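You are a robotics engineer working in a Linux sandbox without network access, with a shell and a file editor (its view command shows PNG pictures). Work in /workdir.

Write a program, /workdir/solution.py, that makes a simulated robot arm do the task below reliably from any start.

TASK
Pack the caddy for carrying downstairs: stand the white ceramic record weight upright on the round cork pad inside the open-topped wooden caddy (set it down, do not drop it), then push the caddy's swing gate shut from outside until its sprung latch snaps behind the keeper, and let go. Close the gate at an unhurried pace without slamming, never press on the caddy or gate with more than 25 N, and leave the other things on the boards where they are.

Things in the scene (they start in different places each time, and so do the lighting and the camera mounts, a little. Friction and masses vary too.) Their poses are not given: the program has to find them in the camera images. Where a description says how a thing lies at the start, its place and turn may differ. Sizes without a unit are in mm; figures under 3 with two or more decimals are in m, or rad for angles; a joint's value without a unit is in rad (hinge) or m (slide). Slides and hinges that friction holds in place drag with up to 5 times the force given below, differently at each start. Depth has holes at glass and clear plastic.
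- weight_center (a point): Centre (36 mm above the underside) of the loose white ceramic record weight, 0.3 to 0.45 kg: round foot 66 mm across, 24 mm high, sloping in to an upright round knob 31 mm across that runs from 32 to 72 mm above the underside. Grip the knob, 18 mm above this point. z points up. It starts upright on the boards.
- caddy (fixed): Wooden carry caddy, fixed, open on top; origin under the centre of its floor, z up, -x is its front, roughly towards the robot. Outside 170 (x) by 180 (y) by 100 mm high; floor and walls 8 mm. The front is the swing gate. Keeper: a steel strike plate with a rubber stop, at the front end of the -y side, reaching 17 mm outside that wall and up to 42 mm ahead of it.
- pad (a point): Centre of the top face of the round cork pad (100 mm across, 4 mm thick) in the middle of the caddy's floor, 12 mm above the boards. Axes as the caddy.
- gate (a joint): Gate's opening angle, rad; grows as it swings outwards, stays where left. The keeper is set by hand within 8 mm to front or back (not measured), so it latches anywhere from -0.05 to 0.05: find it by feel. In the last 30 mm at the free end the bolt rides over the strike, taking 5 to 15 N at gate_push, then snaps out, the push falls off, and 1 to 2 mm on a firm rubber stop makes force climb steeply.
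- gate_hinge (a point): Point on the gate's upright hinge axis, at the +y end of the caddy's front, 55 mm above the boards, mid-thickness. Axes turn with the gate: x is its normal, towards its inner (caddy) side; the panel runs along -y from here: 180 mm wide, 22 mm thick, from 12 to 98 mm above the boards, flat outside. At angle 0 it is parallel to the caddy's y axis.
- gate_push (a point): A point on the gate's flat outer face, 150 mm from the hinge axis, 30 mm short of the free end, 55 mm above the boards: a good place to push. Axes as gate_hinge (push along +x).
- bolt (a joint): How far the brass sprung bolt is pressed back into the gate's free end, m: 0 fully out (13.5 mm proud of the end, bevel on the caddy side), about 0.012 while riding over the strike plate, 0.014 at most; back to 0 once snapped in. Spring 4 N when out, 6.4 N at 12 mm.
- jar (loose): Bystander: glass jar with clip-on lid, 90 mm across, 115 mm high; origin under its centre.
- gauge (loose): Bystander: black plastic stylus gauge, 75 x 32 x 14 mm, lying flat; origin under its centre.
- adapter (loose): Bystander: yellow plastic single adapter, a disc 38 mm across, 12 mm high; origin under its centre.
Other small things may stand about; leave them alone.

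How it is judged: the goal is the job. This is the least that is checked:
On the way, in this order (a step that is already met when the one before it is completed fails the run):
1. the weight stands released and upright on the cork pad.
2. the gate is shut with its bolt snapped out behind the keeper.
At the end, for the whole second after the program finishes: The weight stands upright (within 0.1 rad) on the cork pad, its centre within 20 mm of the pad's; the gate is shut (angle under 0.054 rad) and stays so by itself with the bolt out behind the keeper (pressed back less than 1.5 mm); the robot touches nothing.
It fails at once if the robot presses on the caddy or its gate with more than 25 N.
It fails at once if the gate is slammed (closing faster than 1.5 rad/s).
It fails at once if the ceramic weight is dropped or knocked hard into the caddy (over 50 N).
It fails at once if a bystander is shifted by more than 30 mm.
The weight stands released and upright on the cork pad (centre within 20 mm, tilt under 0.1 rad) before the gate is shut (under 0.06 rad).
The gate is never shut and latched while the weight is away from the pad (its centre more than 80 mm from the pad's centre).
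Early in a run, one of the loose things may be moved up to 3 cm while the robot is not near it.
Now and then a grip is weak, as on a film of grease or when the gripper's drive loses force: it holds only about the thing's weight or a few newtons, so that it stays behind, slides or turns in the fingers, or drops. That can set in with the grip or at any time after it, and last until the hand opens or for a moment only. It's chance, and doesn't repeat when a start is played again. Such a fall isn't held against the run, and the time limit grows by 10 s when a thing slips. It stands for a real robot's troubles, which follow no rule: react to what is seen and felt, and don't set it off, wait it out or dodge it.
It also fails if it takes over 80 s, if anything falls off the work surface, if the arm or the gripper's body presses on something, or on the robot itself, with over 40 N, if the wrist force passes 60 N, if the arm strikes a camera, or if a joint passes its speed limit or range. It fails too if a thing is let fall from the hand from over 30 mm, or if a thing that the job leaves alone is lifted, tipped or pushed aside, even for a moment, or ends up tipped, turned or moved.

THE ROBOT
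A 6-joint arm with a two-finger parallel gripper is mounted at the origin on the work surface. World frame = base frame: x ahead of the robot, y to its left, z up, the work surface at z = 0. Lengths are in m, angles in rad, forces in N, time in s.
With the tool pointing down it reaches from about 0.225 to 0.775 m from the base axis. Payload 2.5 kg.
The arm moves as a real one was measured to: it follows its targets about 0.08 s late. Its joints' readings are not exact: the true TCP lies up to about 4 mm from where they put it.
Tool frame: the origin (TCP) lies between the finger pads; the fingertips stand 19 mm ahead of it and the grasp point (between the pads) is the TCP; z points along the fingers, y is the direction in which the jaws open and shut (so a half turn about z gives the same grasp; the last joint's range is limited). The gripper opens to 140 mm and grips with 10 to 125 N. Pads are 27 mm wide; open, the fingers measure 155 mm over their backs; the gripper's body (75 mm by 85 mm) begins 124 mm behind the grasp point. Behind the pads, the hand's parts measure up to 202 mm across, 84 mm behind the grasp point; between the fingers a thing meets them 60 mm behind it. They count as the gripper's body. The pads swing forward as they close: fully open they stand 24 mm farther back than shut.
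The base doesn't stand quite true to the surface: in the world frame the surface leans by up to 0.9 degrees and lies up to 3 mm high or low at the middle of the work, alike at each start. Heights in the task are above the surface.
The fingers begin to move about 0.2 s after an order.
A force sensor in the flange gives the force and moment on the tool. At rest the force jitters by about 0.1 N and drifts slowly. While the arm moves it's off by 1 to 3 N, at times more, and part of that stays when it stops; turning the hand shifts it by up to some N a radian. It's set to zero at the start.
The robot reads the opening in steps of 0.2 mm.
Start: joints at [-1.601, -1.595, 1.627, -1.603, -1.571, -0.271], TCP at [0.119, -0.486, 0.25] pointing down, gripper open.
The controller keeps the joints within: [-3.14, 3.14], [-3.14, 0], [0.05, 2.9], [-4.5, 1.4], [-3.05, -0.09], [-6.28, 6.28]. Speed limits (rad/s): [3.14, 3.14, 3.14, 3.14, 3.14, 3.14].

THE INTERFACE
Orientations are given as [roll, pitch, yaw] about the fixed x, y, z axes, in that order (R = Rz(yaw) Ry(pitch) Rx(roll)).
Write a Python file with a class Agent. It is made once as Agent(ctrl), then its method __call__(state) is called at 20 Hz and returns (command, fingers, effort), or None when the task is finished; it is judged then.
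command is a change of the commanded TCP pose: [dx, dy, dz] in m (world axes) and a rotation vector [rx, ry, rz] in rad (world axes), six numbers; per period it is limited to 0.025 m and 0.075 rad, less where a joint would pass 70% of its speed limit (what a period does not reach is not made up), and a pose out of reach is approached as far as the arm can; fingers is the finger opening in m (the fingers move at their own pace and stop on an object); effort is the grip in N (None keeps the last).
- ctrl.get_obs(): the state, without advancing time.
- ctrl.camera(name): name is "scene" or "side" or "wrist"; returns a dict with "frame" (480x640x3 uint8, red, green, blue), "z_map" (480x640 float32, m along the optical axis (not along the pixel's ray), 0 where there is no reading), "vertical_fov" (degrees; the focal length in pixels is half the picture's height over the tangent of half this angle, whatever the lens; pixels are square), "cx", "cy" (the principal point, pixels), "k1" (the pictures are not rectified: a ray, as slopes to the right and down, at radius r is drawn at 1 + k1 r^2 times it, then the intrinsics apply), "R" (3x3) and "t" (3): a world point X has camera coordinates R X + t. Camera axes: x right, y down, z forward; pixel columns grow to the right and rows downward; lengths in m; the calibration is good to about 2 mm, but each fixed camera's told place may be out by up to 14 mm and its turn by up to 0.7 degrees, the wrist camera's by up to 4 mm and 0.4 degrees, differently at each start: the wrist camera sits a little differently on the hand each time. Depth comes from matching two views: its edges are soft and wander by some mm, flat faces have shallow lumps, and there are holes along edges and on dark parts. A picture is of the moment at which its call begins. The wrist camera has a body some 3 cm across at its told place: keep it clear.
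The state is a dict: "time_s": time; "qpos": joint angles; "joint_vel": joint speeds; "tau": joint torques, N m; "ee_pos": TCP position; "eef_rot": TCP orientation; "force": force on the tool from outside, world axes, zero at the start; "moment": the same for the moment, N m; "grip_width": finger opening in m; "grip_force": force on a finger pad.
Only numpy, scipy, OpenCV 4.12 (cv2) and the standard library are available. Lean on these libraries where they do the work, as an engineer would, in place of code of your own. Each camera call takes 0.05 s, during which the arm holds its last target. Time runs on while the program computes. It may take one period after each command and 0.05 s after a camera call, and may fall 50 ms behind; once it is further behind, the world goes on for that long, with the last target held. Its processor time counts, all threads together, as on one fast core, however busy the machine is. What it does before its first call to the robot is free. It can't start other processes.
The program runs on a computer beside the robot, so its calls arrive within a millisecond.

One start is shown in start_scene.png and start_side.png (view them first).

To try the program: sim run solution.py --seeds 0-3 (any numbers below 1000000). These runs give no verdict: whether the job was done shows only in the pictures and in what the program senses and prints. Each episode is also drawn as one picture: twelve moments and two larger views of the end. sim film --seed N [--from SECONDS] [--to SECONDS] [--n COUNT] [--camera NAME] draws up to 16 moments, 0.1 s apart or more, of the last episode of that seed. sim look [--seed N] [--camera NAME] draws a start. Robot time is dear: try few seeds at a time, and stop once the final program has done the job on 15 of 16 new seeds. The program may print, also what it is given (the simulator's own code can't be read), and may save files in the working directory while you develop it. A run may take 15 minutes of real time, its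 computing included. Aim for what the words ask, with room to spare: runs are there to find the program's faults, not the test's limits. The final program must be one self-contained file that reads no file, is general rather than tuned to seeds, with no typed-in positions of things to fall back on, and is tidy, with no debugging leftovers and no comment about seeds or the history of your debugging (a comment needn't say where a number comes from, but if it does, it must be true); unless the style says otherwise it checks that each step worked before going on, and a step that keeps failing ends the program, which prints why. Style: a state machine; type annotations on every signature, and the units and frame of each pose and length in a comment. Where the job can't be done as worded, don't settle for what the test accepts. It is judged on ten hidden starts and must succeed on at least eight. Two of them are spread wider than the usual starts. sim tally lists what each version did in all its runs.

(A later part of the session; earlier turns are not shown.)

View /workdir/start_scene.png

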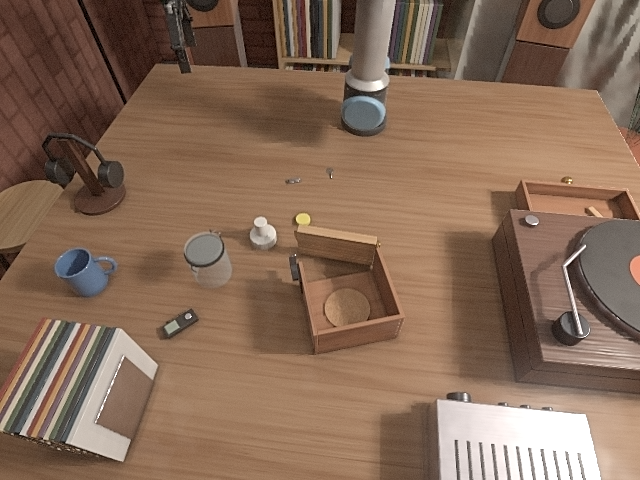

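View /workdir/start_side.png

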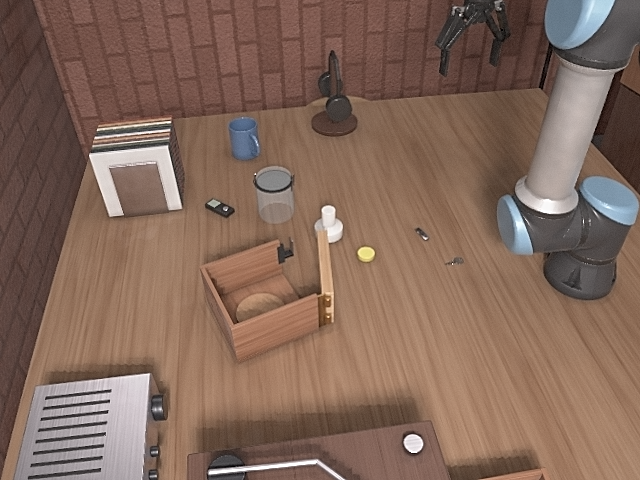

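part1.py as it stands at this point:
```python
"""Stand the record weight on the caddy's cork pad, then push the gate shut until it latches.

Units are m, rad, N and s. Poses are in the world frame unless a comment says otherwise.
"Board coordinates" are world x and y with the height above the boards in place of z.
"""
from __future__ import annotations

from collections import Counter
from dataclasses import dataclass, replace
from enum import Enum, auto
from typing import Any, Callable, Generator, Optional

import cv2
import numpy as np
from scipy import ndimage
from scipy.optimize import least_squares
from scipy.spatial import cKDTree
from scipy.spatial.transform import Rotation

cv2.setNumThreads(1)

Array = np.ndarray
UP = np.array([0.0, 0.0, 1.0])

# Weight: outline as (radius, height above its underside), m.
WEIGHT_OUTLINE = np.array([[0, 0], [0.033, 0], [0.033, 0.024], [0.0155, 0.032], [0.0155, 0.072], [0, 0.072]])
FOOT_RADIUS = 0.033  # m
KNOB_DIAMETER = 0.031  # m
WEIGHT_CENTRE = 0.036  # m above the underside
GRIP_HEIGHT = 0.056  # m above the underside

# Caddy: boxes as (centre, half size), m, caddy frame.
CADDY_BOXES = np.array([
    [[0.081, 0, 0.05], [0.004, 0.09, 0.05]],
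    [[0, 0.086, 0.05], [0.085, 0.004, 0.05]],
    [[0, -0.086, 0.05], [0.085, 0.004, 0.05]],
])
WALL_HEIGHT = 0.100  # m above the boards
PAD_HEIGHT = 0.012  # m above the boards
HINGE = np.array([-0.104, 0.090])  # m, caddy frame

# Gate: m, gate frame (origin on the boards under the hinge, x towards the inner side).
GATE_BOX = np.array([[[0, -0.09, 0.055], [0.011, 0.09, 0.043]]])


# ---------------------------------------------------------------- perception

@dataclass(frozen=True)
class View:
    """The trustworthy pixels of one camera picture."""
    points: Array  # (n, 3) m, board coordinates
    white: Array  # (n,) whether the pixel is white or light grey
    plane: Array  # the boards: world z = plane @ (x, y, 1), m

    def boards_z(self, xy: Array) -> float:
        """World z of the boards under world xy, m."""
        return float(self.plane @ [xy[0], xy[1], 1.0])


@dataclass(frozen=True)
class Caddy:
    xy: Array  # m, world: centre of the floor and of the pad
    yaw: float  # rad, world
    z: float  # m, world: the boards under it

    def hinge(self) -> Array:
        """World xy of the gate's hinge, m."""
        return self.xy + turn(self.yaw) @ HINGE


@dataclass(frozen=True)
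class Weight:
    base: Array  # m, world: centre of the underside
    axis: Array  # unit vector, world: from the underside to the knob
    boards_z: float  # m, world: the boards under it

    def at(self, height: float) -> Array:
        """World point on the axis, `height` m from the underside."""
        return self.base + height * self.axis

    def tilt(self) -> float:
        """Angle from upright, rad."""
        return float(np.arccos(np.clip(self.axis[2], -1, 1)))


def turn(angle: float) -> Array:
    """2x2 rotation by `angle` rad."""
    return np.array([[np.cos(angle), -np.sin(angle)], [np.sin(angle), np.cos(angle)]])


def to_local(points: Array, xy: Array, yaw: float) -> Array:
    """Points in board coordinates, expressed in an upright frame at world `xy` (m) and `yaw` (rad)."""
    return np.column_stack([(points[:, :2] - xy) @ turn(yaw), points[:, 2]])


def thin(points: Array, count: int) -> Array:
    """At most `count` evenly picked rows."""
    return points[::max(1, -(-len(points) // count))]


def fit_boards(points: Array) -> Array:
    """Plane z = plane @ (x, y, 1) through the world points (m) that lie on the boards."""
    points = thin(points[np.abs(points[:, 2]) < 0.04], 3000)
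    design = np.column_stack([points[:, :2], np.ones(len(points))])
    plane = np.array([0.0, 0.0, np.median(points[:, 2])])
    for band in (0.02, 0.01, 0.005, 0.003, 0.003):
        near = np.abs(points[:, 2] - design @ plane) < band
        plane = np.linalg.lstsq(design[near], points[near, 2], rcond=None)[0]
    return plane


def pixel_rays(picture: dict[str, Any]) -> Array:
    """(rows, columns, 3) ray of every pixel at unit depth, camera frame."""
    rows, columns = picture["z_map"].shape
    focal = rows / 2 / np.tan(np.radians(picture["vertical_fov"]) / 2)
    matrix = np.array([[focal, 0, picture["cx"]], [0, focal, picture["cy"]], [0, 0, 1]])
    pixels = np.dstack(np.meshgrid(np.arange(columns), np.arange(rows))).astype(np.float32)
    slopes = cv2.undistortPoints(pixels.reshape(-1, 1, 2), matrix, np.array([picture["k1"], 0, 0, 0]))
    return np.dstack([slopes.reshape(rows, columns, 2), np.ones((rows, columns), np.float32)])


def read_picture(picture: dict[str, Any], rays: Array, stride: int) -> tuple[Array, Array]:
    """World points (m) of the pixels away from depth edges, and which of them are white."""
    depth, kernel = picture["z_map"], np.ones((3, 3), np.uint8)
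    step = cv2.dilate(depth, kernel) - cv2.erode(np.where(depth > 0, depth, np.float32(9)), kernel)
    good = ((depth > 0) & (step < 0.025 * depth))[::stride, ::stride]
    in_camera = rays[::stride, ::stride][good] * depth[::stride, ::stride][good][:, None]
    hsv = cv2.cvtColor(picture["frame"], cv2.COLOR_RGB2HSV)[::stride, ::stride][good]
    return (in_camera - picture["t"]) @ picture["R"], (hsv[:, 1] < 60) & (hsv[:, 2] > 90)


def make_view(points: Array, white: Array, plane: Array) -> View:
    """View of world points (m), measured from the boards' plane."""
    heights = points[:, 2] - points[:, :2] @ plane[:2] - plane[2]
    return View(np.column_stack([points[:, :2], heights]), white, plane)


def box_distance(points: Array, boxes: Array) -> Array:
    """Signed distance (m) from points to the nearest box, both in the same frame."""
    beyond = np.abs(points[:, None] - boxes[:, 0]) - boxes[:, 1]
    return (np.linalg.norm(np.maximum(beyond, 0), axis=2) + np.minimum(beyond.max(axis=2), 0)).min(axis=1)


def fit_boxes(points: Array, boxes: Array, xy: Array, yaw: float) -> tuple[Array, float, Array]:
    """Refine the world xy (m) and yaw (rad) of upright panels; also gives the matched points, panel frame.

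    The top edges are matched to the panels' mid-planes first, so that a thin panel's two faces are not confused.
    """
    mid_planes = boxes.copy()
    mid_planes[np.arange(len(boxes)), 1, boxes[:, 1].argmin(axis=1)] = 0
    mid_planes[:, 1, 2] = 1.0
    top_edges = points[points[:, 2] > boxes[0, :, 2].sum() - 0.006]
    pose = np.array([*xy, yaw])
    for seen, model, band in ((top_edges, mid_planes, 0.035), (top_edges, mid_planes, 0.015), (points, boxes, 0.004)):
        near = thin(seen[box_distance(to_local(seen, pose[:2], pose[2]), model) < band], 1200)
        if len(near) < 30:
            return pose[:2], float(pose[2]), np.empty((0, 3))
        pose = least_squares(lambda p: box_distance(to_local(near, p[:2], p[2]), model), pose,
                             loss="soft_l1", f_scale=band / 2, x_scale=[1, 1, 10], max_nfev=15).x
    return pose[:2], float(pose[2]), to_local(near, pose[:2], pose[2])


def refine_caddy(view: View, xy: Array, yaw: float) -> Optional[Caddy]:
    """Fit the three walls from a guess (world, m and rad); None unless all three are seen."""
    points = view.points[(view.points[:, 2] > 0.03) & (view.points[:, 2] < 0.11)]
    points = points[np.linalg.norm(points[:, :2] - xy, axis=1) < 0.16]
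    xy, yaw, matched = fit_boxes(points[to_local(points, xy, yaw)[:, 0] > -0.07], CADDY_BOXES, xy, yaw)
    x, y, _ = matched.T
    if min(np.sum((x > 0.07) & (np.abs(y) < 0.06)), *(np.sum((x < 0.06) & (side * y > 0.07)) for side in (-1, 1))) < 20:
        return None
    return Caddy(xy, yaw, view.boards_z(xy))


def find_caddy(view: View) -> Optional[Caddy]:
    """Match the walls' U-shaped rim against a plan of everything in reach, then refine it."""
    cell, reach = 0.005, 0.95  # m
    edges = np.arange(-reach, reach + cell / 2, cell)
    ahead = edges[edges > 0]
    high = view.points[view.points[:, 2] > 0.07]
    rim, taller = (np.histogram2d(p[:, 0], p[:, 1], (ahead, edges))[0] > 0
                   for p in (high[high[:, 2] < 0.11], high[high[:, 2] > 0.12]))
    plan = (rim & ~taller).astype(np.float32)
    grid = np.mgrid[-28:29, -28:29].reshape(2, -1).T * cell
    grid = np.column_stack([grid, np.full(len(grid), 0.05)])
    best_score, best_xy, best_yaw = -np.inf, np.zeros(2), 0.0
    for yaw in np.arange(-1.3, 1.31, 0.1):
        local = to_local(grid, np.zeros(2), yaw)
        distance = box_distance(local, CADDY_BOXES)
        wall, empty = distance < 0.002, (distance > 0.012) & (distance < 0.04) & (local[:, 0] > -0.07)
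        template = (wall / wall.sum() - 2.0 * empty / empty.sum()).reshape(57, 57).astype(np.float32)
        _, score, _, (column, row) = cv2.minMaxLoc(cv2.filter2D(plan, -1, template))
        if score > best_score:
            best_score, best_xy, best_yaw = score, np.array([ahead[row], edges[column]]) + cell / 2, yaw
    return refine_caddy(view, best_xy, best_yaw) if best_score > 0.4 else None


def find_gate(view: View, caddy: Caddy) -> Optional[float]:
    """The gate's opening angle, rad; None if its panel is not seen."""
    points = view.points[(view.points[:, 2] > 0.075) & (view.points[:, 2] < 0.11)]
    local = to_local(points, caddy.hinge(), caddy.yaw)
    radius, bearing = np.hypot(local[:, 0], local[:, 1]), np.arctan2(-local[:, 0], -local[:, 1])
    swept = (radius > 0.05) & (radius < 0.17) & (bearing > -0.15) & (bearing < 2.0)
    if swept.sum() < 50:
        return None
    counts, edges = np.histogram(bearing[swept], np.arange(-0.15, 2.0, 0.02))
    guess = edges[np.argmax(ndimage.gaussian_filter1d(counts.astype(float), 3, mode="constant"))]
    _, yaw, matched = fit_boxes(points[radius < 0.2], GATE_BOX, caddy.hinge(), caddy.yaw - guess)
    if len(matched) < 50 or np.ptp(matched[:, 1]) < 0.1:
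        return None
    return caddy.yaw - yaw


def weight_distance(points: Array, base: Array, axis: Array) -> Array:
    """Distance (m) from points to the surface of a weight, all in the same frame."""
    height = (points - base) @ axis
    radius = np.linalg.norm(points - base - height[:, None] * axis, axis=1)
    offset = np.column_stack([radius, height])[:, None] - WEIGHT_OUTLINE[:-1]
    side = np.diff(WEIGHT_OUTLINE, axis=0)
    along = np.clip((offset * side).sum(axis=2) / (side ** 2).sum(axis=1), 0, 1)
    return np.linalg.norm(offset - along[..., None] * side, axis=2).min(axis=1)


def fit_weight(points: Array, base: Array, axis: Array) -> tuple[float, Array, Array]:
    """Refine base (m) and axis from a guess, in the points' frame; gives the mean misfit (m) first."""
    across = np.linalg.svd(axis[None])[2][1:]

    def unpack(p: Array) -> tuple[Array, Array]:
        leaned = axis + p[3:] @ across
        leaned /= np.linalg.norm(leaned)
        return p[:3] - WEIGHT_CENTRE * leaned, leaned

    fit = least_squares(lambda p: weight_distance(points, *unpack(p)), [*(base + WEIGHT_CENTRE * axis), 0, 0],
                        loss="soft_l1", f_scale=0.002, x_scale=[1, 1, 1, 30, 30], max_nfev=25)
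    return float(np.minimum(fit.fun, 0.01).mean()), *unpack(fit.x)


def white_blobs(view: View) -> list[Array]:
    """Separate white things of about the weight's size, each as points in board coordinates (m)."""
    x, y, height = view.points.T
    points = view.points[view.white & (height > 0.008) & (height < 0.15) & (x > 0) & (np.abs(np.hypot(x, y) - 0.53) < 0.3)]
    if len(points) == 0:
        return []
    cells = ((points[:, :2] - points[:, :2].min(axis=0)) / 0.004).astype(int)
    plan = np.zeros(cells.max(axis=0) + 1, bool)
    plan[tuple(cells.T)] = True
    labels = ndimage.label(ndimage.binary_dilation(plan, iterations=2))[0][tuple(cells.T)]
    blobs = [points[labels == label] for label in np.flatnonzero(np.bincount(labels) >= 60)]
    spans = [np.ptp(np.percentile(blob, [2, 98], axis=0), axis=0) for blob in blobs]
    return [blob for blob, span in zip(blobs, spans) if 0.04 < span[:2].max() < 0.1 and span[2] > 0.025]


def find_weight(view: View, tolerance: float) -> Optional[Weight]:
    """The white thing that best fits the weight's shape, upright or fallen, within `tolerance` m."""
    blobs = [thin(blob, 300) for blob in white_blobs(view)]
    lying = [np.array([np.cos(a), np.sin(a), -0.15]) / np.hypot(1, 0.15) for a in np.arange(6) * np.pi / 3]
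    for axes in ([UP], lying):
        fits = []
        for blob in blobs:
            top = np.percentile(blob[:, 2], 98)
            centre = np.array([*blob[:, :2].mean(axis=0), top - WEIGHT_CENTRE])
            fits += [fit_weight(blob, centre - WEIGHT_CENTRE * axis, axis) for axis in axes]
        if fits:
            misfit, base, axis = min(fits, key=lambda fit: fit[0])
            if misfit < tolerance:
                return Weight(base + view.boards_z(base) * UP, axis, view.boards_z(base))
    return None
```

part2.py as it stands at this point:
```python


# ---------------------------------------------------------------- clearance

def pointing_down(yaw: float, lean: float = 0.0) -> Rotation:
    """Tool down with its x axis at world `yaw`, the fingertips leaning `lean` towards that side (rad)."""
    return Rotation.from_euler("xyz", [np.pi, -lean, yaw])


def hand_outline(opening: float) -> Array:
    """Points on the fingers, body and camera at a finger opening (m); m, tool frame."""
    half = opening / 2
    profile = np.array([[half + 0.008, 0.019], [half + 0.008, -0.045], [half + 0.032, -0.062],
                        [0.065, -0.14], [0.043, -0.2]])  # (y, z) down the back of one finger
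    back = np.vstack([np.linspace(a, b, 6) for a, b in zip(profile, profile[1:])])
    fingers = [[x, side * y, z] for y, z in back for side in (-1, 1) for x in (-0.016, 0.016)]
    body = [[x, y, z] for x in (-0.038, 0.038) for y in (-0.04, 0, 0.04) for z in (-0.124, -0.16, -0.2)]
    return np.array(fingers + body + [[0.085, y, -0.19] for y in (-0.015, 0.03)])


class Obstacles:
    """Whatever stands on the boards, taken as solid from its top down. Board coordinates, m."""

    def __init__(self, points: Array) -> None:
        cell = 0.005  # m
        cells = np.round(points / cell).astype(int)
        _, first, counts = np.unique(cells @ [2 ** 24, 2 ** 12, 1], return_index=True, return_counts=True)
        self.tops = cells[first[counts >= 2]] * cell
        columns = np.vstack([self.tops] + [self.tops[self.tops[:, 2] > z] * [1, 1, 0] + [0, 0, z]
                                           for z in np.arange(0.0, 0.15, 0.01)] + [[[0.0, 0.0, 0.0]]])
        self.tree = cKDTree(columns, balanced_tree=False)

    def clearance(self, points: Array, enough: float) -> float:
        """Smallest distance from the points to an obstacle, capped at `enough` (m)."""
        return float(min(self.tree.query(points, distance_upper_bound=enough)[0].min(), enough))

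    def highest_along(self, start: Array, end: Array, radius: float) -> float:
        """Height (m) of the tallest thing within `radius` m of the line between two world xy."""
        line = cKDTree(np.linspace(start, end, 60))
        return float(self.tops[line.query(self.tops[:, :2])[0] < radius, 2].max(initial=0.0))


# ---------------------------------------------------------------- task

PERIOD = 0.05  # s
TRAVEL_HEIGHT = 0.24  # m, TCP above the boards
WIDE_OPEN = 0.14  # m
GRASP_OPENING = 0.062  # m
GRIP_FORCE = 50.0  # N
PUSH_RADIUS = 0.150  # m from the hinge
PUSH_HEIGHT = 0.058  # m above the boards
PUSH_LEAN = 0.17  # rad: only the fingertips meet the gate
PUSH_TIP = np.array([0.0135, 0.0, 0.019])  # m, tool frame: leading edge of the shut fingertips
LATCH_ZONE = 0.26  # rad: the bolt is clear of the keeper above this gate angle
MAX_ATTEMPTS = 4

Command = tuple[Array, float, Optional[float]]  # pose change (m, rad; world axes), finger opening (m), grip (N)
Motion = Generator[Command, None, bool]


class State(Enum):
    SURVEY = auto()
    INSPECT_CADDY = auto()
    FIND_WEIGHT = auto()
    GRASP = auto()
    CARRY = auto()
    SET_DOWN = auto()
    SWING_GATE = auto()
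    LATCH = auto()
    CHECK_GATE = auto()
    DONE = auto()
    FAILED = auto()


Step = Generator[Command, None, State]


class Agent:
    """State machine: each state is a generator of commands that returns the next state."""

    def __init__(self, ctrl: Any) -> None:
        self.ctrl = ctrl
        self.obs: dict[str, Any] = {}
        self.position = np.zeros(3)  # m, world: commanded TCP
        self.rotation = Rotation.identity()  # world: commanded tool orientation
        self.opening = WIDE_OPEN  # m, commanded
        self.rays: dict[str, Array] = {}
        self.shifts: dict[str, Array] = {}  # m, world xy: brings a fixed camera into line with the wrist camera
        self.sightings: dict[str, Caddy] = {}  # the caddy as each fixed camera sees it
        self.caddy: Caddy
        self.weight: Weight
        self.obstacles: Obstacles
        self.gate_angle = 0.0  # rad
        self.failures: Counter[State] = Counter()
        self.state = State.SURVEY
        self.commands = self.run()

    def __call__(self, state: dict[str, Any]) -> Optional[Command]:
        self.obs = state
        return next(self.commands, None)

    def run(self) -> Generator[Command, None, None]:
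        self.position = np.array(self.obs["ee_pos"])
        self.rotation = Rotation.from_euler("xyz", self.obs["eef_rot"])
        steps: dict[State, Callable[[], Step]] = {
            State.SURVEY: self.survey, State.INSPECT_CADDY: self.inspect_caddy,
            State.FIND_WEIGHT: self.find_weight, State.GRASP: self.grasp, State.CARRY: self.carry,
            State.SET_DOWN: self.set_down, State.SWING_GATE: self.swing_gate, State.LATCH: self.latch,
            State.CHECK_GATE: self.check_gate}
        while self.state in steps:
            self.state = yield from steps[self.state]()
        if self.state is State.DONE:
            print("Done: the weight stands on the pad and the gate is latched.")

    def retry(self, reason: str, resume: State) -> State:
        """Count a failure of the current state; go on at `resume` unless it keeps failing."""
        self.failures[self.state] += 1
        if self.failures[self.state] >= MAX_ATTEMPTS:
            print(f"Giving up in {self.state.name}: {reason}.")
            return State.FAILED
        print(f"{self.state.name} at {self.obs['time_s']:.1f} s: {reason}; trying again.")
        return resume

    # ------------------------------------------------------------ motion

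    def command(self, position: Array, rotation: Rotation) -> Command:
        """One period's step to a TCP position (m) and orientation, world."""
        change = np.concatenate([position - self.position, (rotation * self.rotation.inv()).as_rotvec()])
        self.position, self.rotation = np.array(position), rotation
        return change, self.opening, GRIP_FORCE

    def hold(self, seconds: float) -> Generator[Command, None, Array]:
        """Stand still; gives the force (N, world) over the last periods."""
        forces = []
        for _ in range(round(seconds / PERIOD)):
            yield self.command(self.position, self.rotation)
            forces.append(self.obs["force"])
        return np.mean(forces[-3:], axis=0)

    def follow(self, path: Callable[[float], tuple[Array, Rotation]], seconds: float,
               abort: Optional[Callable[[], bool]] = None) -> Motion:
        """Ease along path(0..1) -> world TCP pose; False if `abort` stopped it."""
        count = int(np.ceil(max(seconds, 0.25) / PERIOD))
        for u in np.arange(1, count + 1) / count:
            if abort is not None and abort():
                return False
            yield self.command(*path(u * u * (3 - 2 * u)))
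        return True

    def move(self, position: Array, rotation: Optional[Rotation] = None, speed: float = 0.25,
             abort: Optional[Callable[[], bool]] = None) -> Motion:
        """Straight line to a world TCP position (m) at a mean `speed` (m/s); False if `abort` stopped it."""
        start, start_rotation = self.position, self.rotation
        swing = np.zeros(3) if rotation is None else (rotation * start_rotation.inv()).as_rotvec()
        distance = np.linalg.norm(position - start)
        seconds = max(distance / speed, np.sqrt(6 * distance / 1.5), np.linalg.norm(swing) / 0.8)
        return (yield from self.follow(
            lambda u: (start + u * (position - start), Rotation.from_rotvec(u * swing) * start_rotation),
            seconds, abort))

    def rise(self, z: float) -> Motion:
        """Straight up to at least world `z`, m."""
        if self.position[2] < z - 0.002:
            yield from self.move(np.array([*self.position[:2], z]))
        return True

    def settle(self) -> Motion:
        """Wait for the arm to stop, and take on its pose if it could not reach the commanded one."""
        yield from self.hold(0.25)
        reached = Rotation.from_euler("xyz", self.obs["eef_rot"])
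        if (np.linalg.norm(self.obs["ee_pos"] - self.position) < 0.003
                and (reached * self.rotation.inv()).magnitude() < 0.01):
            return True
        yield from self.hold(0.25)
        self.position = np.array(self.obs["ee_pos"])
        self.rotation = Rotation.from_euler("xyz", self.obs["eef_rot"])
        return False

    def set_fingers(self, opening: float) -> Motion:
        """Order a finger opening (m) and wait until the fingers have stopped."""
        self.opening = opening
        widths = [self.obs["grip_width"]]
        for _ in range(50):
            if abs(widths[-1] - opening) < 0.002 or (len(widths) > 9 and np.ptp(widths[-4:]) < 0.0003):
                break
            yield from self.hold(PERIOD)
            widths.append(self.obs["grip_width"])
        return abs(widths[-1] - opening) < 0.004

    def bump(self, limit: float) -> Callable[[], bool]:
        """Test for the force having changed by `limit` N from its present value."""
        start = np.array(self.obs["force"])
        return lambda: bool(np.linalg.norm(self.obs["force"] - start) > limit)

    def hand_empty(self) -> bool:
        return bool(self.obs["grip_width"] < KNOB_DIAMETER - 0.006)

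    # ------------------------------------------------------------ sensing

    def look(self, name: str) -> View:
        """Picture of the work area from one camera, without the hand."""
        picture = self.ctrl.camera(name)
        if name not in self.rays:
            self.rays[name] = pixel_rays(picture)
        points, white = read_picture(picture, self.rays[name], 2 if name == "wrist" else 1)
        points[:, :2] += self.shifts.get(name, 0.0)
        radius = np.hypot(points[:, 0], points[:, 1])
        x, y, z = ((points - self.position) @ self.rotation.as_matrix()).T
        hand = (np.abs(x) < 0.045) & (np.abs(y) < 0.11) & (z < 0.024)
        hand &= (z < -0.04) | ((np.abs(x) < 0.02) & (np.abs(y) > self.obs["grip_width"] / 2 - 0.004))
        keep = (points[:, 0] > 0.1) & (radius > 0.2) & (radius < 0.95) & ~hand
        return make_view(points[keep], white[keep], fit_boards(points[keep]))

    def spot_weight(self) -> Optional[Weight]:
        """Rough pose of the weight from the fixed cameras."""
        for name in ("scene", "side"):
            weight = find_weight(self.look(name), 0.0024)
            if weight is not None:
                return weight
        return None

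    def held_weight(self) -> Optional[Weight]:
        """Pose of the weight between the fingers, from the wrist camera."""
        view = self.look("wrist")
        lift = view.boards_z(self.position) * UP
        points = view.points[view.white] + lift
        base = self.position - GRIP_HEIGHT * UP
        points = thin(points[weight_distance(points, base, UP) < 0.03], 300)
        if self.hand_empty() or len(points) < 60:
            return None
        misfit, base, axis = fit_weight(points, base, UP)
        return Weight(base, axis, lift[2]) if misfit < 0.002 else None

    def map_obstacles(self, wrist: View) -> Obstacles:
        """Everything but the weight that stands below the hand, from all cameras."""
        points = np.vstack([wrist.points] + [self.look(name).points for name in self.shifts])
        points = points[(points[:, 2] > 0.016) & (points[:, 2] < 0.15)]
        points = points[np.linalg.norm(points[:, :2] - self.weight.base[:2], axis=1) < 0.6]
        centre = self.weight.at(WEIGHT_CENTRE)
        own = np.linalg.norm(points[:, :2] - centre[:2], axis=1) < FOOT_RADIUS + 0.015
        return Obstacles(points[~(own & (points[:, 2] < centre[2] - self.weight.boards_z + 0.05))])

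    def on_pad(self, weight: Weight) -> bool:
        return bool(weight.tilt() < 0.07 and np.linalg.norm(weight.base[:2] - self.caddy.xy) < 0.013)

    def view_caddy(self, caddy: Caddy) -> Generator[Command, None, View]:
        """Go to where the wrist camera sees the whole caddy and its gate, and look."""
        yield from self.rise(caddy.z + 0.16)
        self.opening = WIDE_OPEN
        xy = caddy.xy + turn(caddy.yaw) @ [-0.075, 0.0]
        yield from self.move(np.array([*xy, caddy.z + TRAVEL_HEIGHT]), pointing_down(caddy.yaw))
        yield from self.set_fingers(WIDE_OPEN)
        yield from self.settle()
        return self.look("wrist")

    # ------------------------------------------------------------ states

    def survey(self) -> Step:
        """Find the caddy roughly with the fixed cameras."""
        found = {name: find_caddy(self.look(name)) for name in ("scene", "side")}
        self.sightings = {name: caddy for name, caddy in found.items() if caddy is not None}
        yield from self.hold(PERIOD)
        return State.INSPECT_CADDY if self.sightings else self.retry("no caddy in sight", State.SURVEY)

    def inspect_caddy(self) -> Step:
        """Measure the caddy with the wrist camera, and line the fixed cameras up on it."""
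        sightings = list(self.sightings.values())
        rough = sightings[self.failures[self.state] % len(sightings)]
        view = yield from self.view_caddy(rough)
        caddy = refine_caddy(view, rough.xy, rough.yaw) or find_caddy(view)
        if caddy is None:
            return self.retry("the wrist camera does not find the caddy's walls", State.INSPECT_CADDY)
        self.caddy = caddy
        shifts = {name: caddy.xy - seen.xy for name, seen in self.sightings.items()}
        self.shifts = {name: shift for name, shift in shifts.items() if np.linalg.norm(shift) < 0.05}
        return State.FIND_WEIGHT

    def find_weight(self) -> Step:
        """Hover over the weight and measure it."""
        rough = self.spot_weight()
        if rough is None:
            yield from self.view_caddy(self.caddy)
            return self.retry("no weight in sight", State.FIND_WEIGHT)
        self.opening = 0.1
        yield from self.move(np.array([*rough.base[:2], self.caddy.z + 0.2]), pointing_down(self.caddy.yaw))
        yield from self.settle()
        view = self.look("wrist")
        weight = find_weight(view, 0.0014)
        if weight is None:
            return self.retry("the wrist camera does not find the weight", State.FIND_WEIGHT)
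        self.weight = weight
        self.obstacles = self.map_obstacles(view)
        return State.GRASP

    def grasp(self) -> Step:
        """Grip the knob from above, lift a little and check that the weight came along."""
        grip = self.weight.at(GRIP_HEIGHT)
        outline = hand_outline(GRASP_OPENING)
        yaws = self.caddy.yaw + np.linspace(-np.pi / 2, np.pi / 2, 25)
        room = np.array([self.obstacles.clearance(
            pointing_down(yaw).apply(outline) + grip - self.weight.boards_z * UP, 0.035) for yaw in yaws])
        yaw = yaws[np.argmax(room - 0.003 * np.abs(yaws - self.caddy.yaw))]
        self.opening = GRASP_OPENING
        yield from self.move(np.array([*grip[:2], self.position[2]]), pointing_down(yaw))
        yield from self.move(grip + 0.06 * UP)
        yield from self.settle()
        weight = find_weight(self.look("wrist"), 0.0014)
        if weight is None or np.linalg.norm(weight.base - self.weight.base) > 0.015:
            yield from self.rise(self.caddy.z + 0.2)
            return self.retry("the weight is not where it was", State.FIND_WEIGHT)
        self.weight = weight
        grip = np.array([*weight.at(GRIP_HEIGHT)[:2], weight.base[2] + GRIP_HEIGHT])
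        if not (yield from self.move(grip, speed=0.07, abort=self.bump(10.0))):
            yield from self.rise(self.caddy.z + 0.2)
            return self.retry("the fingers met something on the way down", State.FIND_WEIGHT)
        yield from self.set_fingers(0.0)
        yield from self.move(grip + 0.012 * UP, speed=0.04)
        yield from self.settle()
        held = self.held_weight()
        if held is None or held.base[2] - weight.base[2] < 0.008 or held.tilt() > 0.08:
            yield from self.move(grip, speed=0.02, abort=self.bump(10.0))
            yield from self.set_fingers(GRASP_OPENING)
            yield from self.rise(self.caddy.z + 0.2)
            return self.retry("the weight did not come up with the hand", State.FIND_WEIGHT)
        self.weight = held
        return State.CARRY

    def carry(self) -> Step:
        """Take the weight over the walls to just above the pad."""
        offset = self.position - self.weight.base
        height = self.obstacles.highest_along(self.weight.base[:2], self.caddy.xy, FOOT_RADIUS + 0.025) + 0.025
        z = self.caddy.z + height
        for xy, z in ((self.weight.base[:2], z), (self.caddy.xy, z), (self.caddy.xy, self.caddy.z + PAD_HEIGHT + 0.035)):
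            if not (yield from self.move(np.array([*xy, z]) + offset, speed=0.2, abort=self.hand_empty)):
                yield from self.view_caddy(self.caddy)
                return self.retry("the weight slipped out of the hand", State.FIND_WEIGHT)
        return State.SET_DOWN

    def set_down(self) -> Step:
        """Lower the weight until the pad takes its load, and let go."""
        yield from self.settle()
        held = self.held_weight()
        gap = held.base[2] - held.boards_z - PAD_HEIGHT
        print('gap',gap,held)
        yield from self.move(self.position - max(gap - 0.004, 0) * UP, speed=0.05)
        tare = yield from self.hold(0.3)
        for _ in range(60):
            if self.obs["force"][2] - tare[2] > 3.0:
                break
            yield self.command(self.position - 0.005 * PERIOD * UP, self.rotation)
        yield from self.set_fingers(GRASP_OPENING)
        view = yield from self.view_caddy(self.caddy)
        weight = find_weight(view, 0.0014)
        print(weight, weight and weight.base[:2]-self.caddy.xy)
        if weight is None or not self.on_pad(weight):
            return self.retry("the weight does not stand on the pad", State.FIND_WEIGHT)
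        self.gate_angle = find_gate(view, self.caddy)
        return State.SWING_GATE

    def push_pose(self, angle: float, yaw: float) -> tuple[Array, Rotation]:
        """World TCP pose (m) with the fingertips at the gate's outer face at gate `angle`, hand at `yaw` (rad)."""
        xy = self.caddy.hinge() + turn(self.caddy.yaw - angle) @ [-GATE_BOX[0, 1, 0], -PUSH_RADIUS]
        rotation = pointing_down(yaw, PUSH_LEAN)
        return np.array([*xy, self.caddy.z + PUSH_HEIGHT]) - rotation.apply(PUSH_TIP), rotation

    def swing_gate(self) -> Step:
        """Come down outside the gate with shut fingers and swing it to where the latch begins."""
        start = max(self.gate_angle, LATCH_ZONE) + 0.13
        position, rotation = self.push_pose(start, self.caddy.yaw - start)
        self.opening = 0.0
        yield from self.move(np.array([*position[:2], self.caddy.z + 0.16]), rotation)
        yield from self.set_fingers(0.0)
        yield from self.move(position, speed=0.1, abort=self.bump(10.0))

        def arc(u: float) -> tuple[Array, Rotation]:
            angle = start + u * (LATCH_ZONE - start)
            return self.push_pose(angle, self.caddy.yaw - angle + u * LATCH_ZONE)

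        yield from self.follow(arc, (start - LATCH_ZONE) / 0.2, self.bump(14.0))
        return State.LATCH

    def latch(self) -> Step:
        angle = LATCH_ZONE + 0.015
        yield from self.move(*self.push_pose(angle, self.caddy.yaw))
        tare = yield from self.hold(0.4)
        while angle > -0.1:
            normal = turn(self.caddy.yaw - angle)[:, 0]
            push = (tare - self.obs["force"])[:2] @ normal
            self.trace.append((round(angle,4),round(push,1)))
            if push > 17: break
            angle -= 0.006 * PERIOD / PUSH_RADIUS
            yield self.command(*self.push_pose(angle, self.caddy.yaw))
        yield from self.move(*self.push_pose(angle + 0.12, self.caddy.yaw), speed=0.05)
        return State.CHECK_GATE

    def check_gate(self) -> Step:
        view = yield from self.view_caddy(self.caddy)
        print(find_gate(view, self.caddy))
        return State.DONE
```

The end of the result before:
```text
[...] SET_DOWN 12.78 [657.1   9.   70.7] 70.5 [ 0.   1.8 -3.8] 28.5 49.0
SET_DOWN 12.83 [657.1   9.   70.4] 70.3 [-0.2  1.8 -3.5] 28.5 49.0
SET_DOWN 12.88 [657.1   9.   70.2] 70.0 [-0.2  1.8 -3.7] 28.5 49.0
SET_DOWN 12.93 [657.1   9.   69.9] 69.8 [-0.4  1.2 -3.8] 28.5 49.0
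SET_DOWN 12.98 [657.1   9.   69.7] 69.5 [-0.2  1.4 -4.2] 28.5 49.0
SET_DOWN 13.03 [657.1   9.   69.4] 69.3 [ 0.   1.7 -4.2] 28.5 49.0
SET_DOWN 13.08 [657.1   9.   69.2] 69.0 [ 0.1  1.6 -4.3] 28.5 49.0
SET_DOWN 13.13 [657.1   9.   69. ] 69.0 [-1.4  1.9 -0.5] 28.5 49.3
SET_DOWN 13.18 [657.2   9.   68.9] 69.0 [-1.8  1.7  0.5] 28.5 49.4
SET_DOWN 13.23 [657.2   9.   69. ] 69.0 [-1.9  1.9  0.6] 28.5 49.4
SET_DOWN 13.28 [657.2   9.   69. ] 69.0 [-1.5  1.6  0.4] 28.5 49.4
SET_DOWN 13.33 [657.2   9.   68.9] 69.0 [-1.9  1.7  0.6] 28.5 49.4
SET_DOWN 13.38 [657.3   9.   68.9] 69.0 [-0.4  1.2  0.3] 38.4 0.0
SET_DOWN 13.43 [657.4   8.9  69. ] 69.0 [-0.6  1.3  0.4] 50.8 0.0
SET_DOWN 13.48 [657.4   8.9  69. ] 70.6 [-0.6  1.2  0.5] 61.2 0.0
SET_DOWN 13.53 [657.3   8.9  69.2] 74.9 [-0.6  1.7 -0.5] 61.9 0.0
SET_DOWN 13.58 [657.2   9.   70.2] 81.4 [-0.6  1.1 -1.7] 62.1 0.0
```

```bash
cd /workdir; python3 - <<'E'
s=open('part1.py').read()
s=s.replace('''    def tilt(self) -> float:
        """Angle from upright, rad."""
        return float(np.arccos(np.clip(self.axis[2], -1, 1)))
''','''    def tilt(self) -> float:
        """Angle from upright, rad."""
        return float(np.arccos(np.clip(self.axis[2], -1, 1)))

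    def lowest(self) -> float:
        """World z of its lowest point, m."""
        return float(self.base[2] + (WEIGHT_OUTLINE @ [-np.sin(self.tilt()), self.axis[2]]).min())
''')
s=s.replace('''    """Refine base (m) and axis from a guess, in the points' frame; gives the mean misfit (m) first."""''',
'''    """Refine base (m) and axis from a guess, in the points' frame.

    Gives the mean misfit (m) first, infinite unless both knob and foot are seen.
    """''')
s=s.replace('''    return float(np.minimum(fit.fun, 0.01).mean()), *unpack(fit.x)
''','''    base, axis = unpack(fit.x)
    on_knob = np.mean((points - base) @ axis > WEIGHT_CENTRE)
    return float(np.minimum(fit.fun, 0.01).mean()) if 0.1 < on_knob < 0.85 else np.inf, base, axis
''')
open('part1.py','w').write(s)

s=open('part2.py').read()
a=s.index('    def find_weight(self)'); 
s=s[:a]+'''    def locate_weight(self) -> Step:
        """Hover over the weight, measure it and see what it still needs."""
        rough = self.spot_weight()
        if rough is None:
            yield from self.rise(self.caddy.z + TRAVEL_HEIGHT)
            yield from self.move(*self.home)
            yield from self.settle()
            return self.retry("no weight in sight", State.LOCATE_WEIGHT)
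        if self.on_pad(rough) and self.failures[State.CHECK_WEIGHT] == 0:
            return State.CHECK_WEIGHT
        self.opening = 0.1
        yield from self.move(np.array([*rough.at(WEIGHT_CENTRE)[:2], self.caddy.z + HOVER_HEIGHT]),
                             pointing_down(self.caddy.yaw))
        yield from self.settle()
        view = self.look("wrist")
        weight = find_weight(view, NEAR_MISFIT)
        if weight is None:
            self.false_sightings.append(rough.base)
            return self.retry("the wrist camera does not find the weight", State.LOCATE_WEIGHT)
        self.weight = weight
        self.obstacles = self.map_obstacles(view)
        return State.GRASP

    def grasp(self) -> Step:
        """Grip the knob from above, lift a little and check that the weight came along."""
        grip = self.weight.at(GRIP_HEIGHT)
        outline = hand_outline(GRASP_OPENING)
        yaws = self.caddy.yaw + np.linspace(-np.pi / 2, np.pi / 2, 25)
        room = np.array([self.obstacles.clearance(
            pointing_down(yaw).apply(outline) + grip - self.weight.boards_z * UP, 0.035) for yaw in yaws])
        yaw = yaws[np.argmax(room - 0.003 * np.abs(yaws - self.caddy.yaw))]
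        print('room %.3f dyaw %.2f'%(room.max(),yaw-self.caddy.yaw),end=' ')
        self.opening = GRASP_OPENING
        yield from self.move(np.array([*grip[:2], self.position[2]]), pointing_down(yaw))
        yield from self.move(grip + 0.06 * UP)
        yield from self.settle()
        weight = find_weight(self.look("wrist"), NEAR_MISFIT)
        if weight is None or np.linalg.norm(weight.base - self.weight.base) > 0.015:
            return (yield from self.start_over("the weight is not where it was"))
        self.weight = weight
        grip = weight.at(GRIP_HEIGHT)
        if not (yield from self.move(grip, speed=0.06, abort=self.bump(8.0))):
            return (yield from self.start_over("the fingers met something on the way down"))
        yield from self.set_fingers(0.0)
        self.grip = self.rotation.inv().apply([weight.base - self.position, weight.axis])
        yield from self.move(grip + 0.012 * UP, speed=0.04)
        yield from self.settle()
        if not self.grip_holds():
            yield from self.put_down(weight.lowest() - weight.boards_z)
            return (yield from self.start_over("the weight did not come up with the hand"))
        return State.CARRY

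    def carry(self) -> Step:
        """Take the weight over the walls to just above the pad."""
        start, rest = self.in_hand().base, self.weight.lowest() - self.weight.boards_z
        height = PAD_HEIGHT + SLIP_ALLOWANCE
        if np.abs((start[:2] - self.caddy.xy) @ turn(self.caddy.yaw)).max() > 0.06:
            height = self.obstacles.highest_along(start[:2], self.caddy.xy, FOOT_RADIUS + 0.025) + SLIP_ALLOWANCE
        yield from self.move_weight(np.array([*start[:2], self.caddy.z + height]))
        yield from self.hold(0.15)
        if not self.grip_holds():
            yield from self.put_down(rest)
            return (yield from self.start_over("the weight slipped while being lifted"))
        for z in (height, PAD_HEIGHT + SLIP_ALLOWANCE):
            if not (yield from self.move_weight(np.array([*self.caddy.xy, self.caddy.z + z]))):
                return (yield from self.start_over("the weight slipped out of the hand"))
        return State.SET_DOWN

    def set_down(self) -> Step:
        """Stand the weight on the pad and let go."""
        if not (yield from self.put_down(PAD_HEIGHT)):
            return (yield from self.start_over("the pad was not felt under the weight"))
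        return State.CHECK_WEIGHT

    def check_weight(self) -> Step:
        """See that the weight stands on the pad, and how far the gate is open."""
        view = yield from self.view_caddy(self.caddy)
        weight = find_weight(view, NEAR_MISFIT)
        if weight is None or not self.on_pad(weight):
            return self.retry("the weight does not stand on the pad", State.LOCATE_WEIGHT)
        angle = find_gate(view, self.caddy)
        if angle is None:
            return self.retry("the gate is not seen", State.CHECK_WEIGHT)
        print('off',(weight.base[:2]-self.caddy.xy)*1000,'tilt %.3f gate %.2f'%(weight.tilt(),angle),end=' ')
        self.gate_angle = angle
        return State.SWING_GATE

    def swing_gate(self) -> Step:
        """Come down outside the gate with shut fingers and swing it to where the latch may begin."""
        start = max(self.gate_angle, LATCH_ZONE) + 0.13

        def arc(u: float) -> tuple[Array, Rotation]:
            angle = start + u * (LATCH_ZONE - start)
            return self.push_pose(angle, self.caddy.yaw - angle + u * LATCH_ZONE)

        position, rotation = arc(0.0)
        self.opening = 0.0
        yield from self.move(np.array([*position[:2], self.caddy.z + 0.15]), rotation)
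        yield from self.set_fingers(0.0)
        yield from self.settle()
        if not (yield from self.move(position, speed=0.07, abort=self.bump(8.0))):
            return self.retry("the fingers met something outside the gate", State.CHECK_WEIGHT)
        if not (yield from self.follow(arc, (start - LATCH_ZONE) / 0.16, self.bump(12.0))):
            yield from self.move(self.position - 0.015 * self.rotation.apply([1, 0, 0]))
            return self.retry("the gate does not swing freely", State.CHECK_WEIGHT)
        return State.LATCH

    def latch(self) -> Step:
        """Push slowly until the bolt's resistance has fallen away and the rubber stop is felt."""
        angle = LATCH_ZONE + 0.015
        yield from self.move(*self.push_pose(angle, self.caddy.yaw))
        tare = yield from self.hold(0.4)
        feel = LatchFeel()
        while angle > -0.12:
            feel.update(angle, float((tare - self.obs["force"])[:2] @ turn(self.caddy.yaw - angle)[:, 0]))
            self.trace.append((round(angle,4),round(feel.push,1)))
            if feel.at_stop() or feel.push > PUSH_LIMIT:
                break
            speed = 0.004 if feel.fell or feel.push > 11.0 else 0.006 if angle < 0.12 else 0.012  # m/s
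            angle -= speed * PERIOD / PUSH_RADIUS
            yield self.command(*self.push_pose(angle, self.caddy.yaw))
        print('ramp %.1f stop %.3f'%(feel.peak,angle),end=' ')
        yield self.command(*self.push_pose(angle + 0.003, self.caddy.yaw))
        yield from self.move(*self.push_pose(angle + 0.02, self.caddy.yaw), speed=0.005)
        yield from self.move(*self.push_pose(angle + 0.12, self.caddy.yaw), speed=0.05)
        if not feel.at_stop():
            return self.retry(f"no snap was felt (push {feel.push:.0f} N at {angle:.2f} rad)", State.CHECK_WEIGHT)
        return State.CHECK_GATE

    def check_gate(self) -> Step:
        """With the hand away, see that the gate stays shut."""
        angle = find_gate((yield from self.view_caddy(self.caddy)), self.caddy)
        print('final',angle)
        if angle is None or angle > SHUT_ANGLE:
            return self.retry("the gate is not seen to stay shut", State.CHECK_WEIGHT)
        return State.DONE
'''
a=s.index('    def spot_weight'); b=s.index('    def map_obstacles')
s=s[:a]+'''    def spot_weight(self) -> Optional[Weight]:
        """Rough pose of the weight from whichever camera sees it."""
        for name, tolerance in (("wrist", NEAR_MISFIT), ("scene", FAR_MISFIT), ("side", FAR_MISFIT)):
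            weight = find_weight(self.look(name), tolerance)
            if weight is not None and all(np.linalg.norm(weight.base - p) > 0.03 for p in self.false_sightings):
                return weight
        return None

    def in_hand(self) -> Weight:
        """Where the weight is if it has not moved in the fingers since it was last seen."""
        base, axis = self.rotation.apply(self.grip)
        return replace(self.weight, base=self.position + base, axis=axis)

    def see_in_hand(self) -> Optional[Weight]:
        """Measure the weight between the fingers with the wrist camera, and note how it sits."""
        if self.hand_empty():
            return None
        view, expected = self.look("wrist"), self.in_hand()
        position, rotation = self.obs["ee_pos"], Rotation.from_euler("xyz", self.obs["eef_rot"])
        boards_z = view.boards_z(expected.base)
        points = view.points[view.white] + boards_z * UP
        points = thin(points[np.linalg.norm(points - position, axis=1) < 0.11], 300)
        if len(points) < 60:
            return None
        misfit, base, axis = min((fit_weight(points, expected.base - slid * UP, expected.axis) for slid in (0, 0.02)),
                                 key=lambda fit: fit[0])
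        if misfit > FAR_MISFIT:
            return None
        self.grip = rotation.inv().apply([base - position, axis])
        return replace(self.in_hand(), boards_z=boards_z)

    def grip_holds(self) -> bool:
        """Whether the weight still sits in the fingers as it did."""
        before, now = self.in_hand(), self.see_in_hand()
        print('[slip',now and ((now.at(GRIP_HEIGHT)-before.at(GRIP_HEIGHT))*1000).round(1),now and round(now.tilt(),2),'%.0fN]'%self.obs['grip_force'],end=' ')
        return bool(now is not None and before.at(GRIP_HEIGHT)[2] - now.at(GRIP_HEIGHT)[2] < 0.005
                    and now.axis @ before.axis > np.cos(0.15))

'''+s[b:]
s=s.replace('''    # ------------------------------------------------------------ states
''','''    def move_weight(self, base: Array) -> Motion:
        """Bring the held weight's underside to a world point (m); False if it is lost on the way."""
        return (yield from self.move(self.position + base - self.in_hand().base, speed=0.2, abort=self.hand_empty))

    def put_down(self, surface: float) -> Motion:
        """Lower the held weight onto what lies `surface` m above the boards and let go; False if never felt."""
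        touched = False
        for margin in (SLIP_ALLOWANCE, 0.004):  # m left above the surface
            yield from self.settle()
            held = self.see_in_hand() or self.in_hand()
            gap = held.lowest() - held.boards_z - surface
            if gap > margin + 0.005 or margin < SLIP_ALLOWANCE:
                yield from self.move(self.position - max(gap - margin, 0) * UP, speed=0.1 if margin > 0.01 else 0.04, abort=self.hand_empty)
        tare = yield from self.hold(0.3)
        floor = self.position[2] - 0.012
        while not touched and not self.hand_empty() and self.position[2] > floor:
            yield self.command(self.position - 0.005 * PERIOD * UP, self.rotation)
            touched = bool(self.obs["force"][2] - tare[2] > 2.5)
        yield from self.set_fingers(GRASP_OPENING)
        return touched

    def push_pose(self, angle: float, yaw: float) -> tuple[Array, Rotation]:
        """World TCP pose (m) with the fingertips on the gate's outer face at gate `angle`, hand at `yaw` (rad)."""
        xy = self.caddy.hinge() + turn(self.caddy.yaw - angle) @ [-GATE_BOX[0, 1, 0], -PUSH_RADIUS]
        rotation = pointing_down(yaw, PUSH_LEAN)
        return np.array([*xy, self.caddy.z + PUSH_HEIGHT]) - rotation.apply(PUSH_TIP), rotation

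    def start_over(self, reason: str) -> Step:
        """Withdraw the empty hand upwards and look for the weight again."""
        self.opening = GRASP_OPENING
        yield from self.rise(self.caddy.z + HOVER_HEIGHT)
        yield from self.set_fingers(WIDE_OPEN)
        yield from self.settle()
        return self.retry(reason, State.LOCATE_WEIGHT)

    # ------------------------------------------------------------ states
''')
s=s.replace("State.FIND_WEIGHT: self.find_weight","State.LOCATE_WEIGHT: self.locate_weight").replace("FIND_WEIGHT","LOCATE_WEIGHT")
s=s.replace("    SWING_GATE = auto()","    CHECK_WEIGHT = auto()\n    SWING_GATE = auto()")
s=s.replace("State.SET_DOWN: self.set_down, State.SWING_GATE: self.swing_gate, State.LATCH: self.latch,\n            State.CHECK_GATE","State.SET_DOWN: self.set_down, State.CHECK_WEIGHT: self.check_weight,\n            State.SWING_GATE: self.swing_gate, State.LATCH: self.latch, State.CHECK_GATE")
s=s.replace("WIDE_OPEN = 0.14","""HOVER_HEIGHT = 0.20  # m, TCP above the boards
SLIP_ALLOWANCE = 0.03  # m kept free under the carried weight
NEAR_MISFIT = 0.0014  # m: the weight's mean misfit that is accepted from close by
FAR_MISFIT = 0.0024  # m: the same from afar, or half hidden by the fingers
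WIDE_OPEN = 0.14""",1)
s=s.replace("MAX_ATTEMPTS = 4","""SHUT_ANGLE = 0.07  # rad: the widest latched angle plus the camera's error
PUSH_LIMIT = 17.5  # N
MAX_ATTEMPTS = 4""")
s=s.replace('''Step = Generator[Command, None, State]
''','''Step = Generator[Command, None, State]


@dataclass
class LatchFeel:
    """Follows the push on the gate: it builds up along the strike, falls off, then climbs on the stop."""
    push: float = 0.0  # N
    peak: float = 0.0  # N, while the bolt rides over the strike
    trough: float = np.inf  # N, since the fall
    loaded_at: Optional[float] = None  # rad: gate angle since which the bolt has resisted
    fell: bool = False

    def update(self, angle: float, push: float) -> None:
        """Take in the push (N) felt at a gate angle (rad)."""
        self.push = push
        if self.fell:
            self.trough = min(self.trough, push)
        elif self.loaded_at is not None and self.loaded_at - angle > 0.02 and angle < 0.11 and push < 0.6 * self.peak:
            self.fell, self.trough = True, push
        elif push > 2.5:
            self.peak = max(self.peak, push)
            self.loaded_at = angle if self.loaded_at is None else self.loaded_at
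        elif push < 0.6 * self.peak:
            self.peak, self.loaded_at = 0.0, None

    def at_stop(self) -> bool:
        return self.fell and self.push > self.trough + 6.0
''')
s=s.replace('''        self.obstacles: Obstacles
''','''        self.obstacles: Obstacles
        self.home: tuple[Array, Rotation]  # m, world: the TCP's pose at the start
        self.grip = np.zeros((2, 3))  # tool frame: the held weight's base (m) and axis
        self.false_sightings: list[Array] = []  # m, world: places where the weight turned out not to be
''')
s=s.replace('''        steps: dict''','''        self.home = self.position, self.rotation
        steps: dict''')
open('part2.py','w').write(s)
E
rm data/run_*; cat part1.py part2.py dev.py > try.py; sim run try.py --seeds 3-8
```

```text
seed 3: ran (31.26 s, 0.36 s of it while the program computed)
  peaks (forces smoothed over 0.04 s; joint_speed as a share of its limit): {'wrist_N': 28.34, 'joint_speed': 0.39}
  printed:
    0.0 SURVEY | 0.5 INSPECT_CADDY | 3.8 LOCATE_WEIGHT | room 0.035 dyaw 0.00 5.9 GRASP | [slip [-0.6  1.3 -0.3] 0.01 49N] 9.3 CARRY | [slip [-0.4 -1.2 -0. ] 0.01 49N] 13.3 SET_DOWN | 15.5 CHECK_WEIGHT | off [1.3333 0.1022] tilt 0.034 gate 0.61 17.1 SWING_GATE | 22.6 LATCH | ramp 8.6 stop 0.042 28.3 CHECK_GATE | final 0.03753308133928919
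    Done: the weight stands on the pad and the gate is latched.
    29.9 DONE | tag 6752_0681
seed 4: ran (31.22 s, 0.37 s of it while the program computed)
  peaks (forces smoothed over 0.04 s; joint_speed as a share of its limit): {'wrist_N': 9.95, 'joint_speed': 0.45}
  printed:
    0.0 SURVEY | 0.5 INSPECT_CADDY | 3.8 LOCATE_WEIGHT | room 0.035 dyaw 0.00 5.2 GRASP | [slip [ 0.9  0.7 -0.2] 0.01 49N] 8.5 CARRY | [slip [-0.4 -0.9 -0. ] 0.01 49N] 11.3 SET_DOWN | 14.1 CHECK_WEIGHT | off [ 0.1286 -0.3489] tilt 0.020 gate 0.66 15.7 SWING_GATE | 21.5 LATCH | ramp 9.0 stop 0.001 28.2 CHECK_GATE | final -0.011052264513925492
    Done: the weight stands on the pad and the gate is latched.
    29.9 DONE | tag 6988_0454
seed 5: ran (28.27 s, 0.37 s of it while the program computed)
  peaks (forces smoothed over 0.04 s; joint_speed as a share of its limit): {'wrist_N': 10.96, 'joint_speed': 0.37}
  printed:
    0.0 SURVEY | 0.5 INSPECT_CADDY | 3.5 LOCATE_WEIGHT | room 0.035 dyaw 0.00 5.2 GRASP | [slip [-0.1 -0.5 -0.2] 0.01 49N] 8.7 CARRY | [slip [0.2 0.3 0.1] 0.0 49N] 12.1 SET_DOWN | 14.8 CHECK_WEIGHT | off [ 0.8113 -1.3065] tilt 0.033 gate 0.37 16.3 SWING_GATE | 20.0 LATCH | ramp 8.4 stop 0.062 25.3 CHECK_GATE | final 0.03631683414705045
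    Done: the weight stands on the pad and the gate is latched.
    26.9 DONE | tag 6110_0316
seed 6: ran (34.02 s, 0.37 s of it while the program computed)
  peaks (forces smoothed over 0.04 s; joint_speed as a share of its limit): {'wrist_N': 11.04, 'joint_speed': 0.34}
  printed:
    0.0 SURVEY | 0.5 INSPECT_CADDY | 3.6 LOCATE_WEIGHT | room 0.035 dyaw 0.00 5.8 GRASP | [slip [-0.2 -0.4 -0.1] 0.01 49N] 9.2 CARRY | [slip [ 0.1 -0.3 -0.1] 0.0 49N] 13.3 SET_DOWN | 16.1 CHECK_WEIGHT | off [-1.5409 -0.2102] tilt 0.034 gate 0.59 17.7 SWING_GATE | 23.0 LATCH | ramp 8.4 stop -0.050 31.0 CHECK_GATE | final -0.05241633458277917
    Done: the weight stands on the pad and the gate is latched.
    32.7 DONE | tag 6217_0771
seed 7: ran (33.57 s, 0.33 s of it while the program computed)
  peaks (forces smoothed over 0.04 s; joint_speed as a share of its limit): {'wrist_N': 10.18, 'joint_speed': 0.44}
  printed:
    0.0 SURVEY | 0.5 INSPECT_CADDY | 3.7 LOCATE_WEIGHT | room 0.035 dyaw 0.00 6.4 GRASP | [slip [ 1.7  1.9 -0.4] 0.02 49N] 9.8 CARRY | [slip [-0.5 -0.7  0. ] 0.01 49N] 14.2 SET_DOWN | 17.1 CHECK_WEIGHT | off [-1.6349 -0.0153] tilt 0.021 gate 0.63 18.7 SWING_GATE | 24.2 LATCH | ramp 8.7 stop 0.016 30.6 CHECK_GATE | final 0.014686041253962723
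    Done: the weight stands on the pad and the gate is latched.
    32.2 DONE | tag 6856_0428
seed 8: ran (33.16 s, 0.41 s of it while the program computed)
  peaks (forces smoothed over 0.04 s; joint_speed as a share of its limit): {'wrist_N': 11.34, 'joint_speed': 0.37}
  printed:
    0.0 SURVEY | 0.5 INSPECT_CADDY | 3.7 LOCATE_WEIGHT | room 0.035 dyaw 0.00 6.2 GRASP | [slip [-0.1  1.3 -0.4] 0.01 49N] 9.6 CARRY | [slip [0.2 0.1 0.1] 0.0 49N] 13.9 SET_DOWN | 16.8 CHECK_WEIGHT | off [ 0.9744 -1.9617] tilt 0.041 gate 0.39 18.4 SWING_GATE | 22.3 LATCH | ramp 9.1 stop -0.044 30.2 CHECK_GATE | final -0.0366247753219337
    Done: the weight stands on the pad and the gate is latched.
    31.8 DONE | tag 5925_1423
seed 3 drawn, picture: /workdir/pics/film_14_3.png
seed 4 drawn, picture: /workdir/pics/film_14_4.png
seed 5 drawn, picture: /workdir/pics/film_14_5.png
seed 6 drawn, picture: /workdir/pics/film_14_6.png
seed 7 drawn, picture: /workdir/pics/film_14_7.png
seed 8 drawn, picture: /workdir/pics/film_14_8.png
6 run
```

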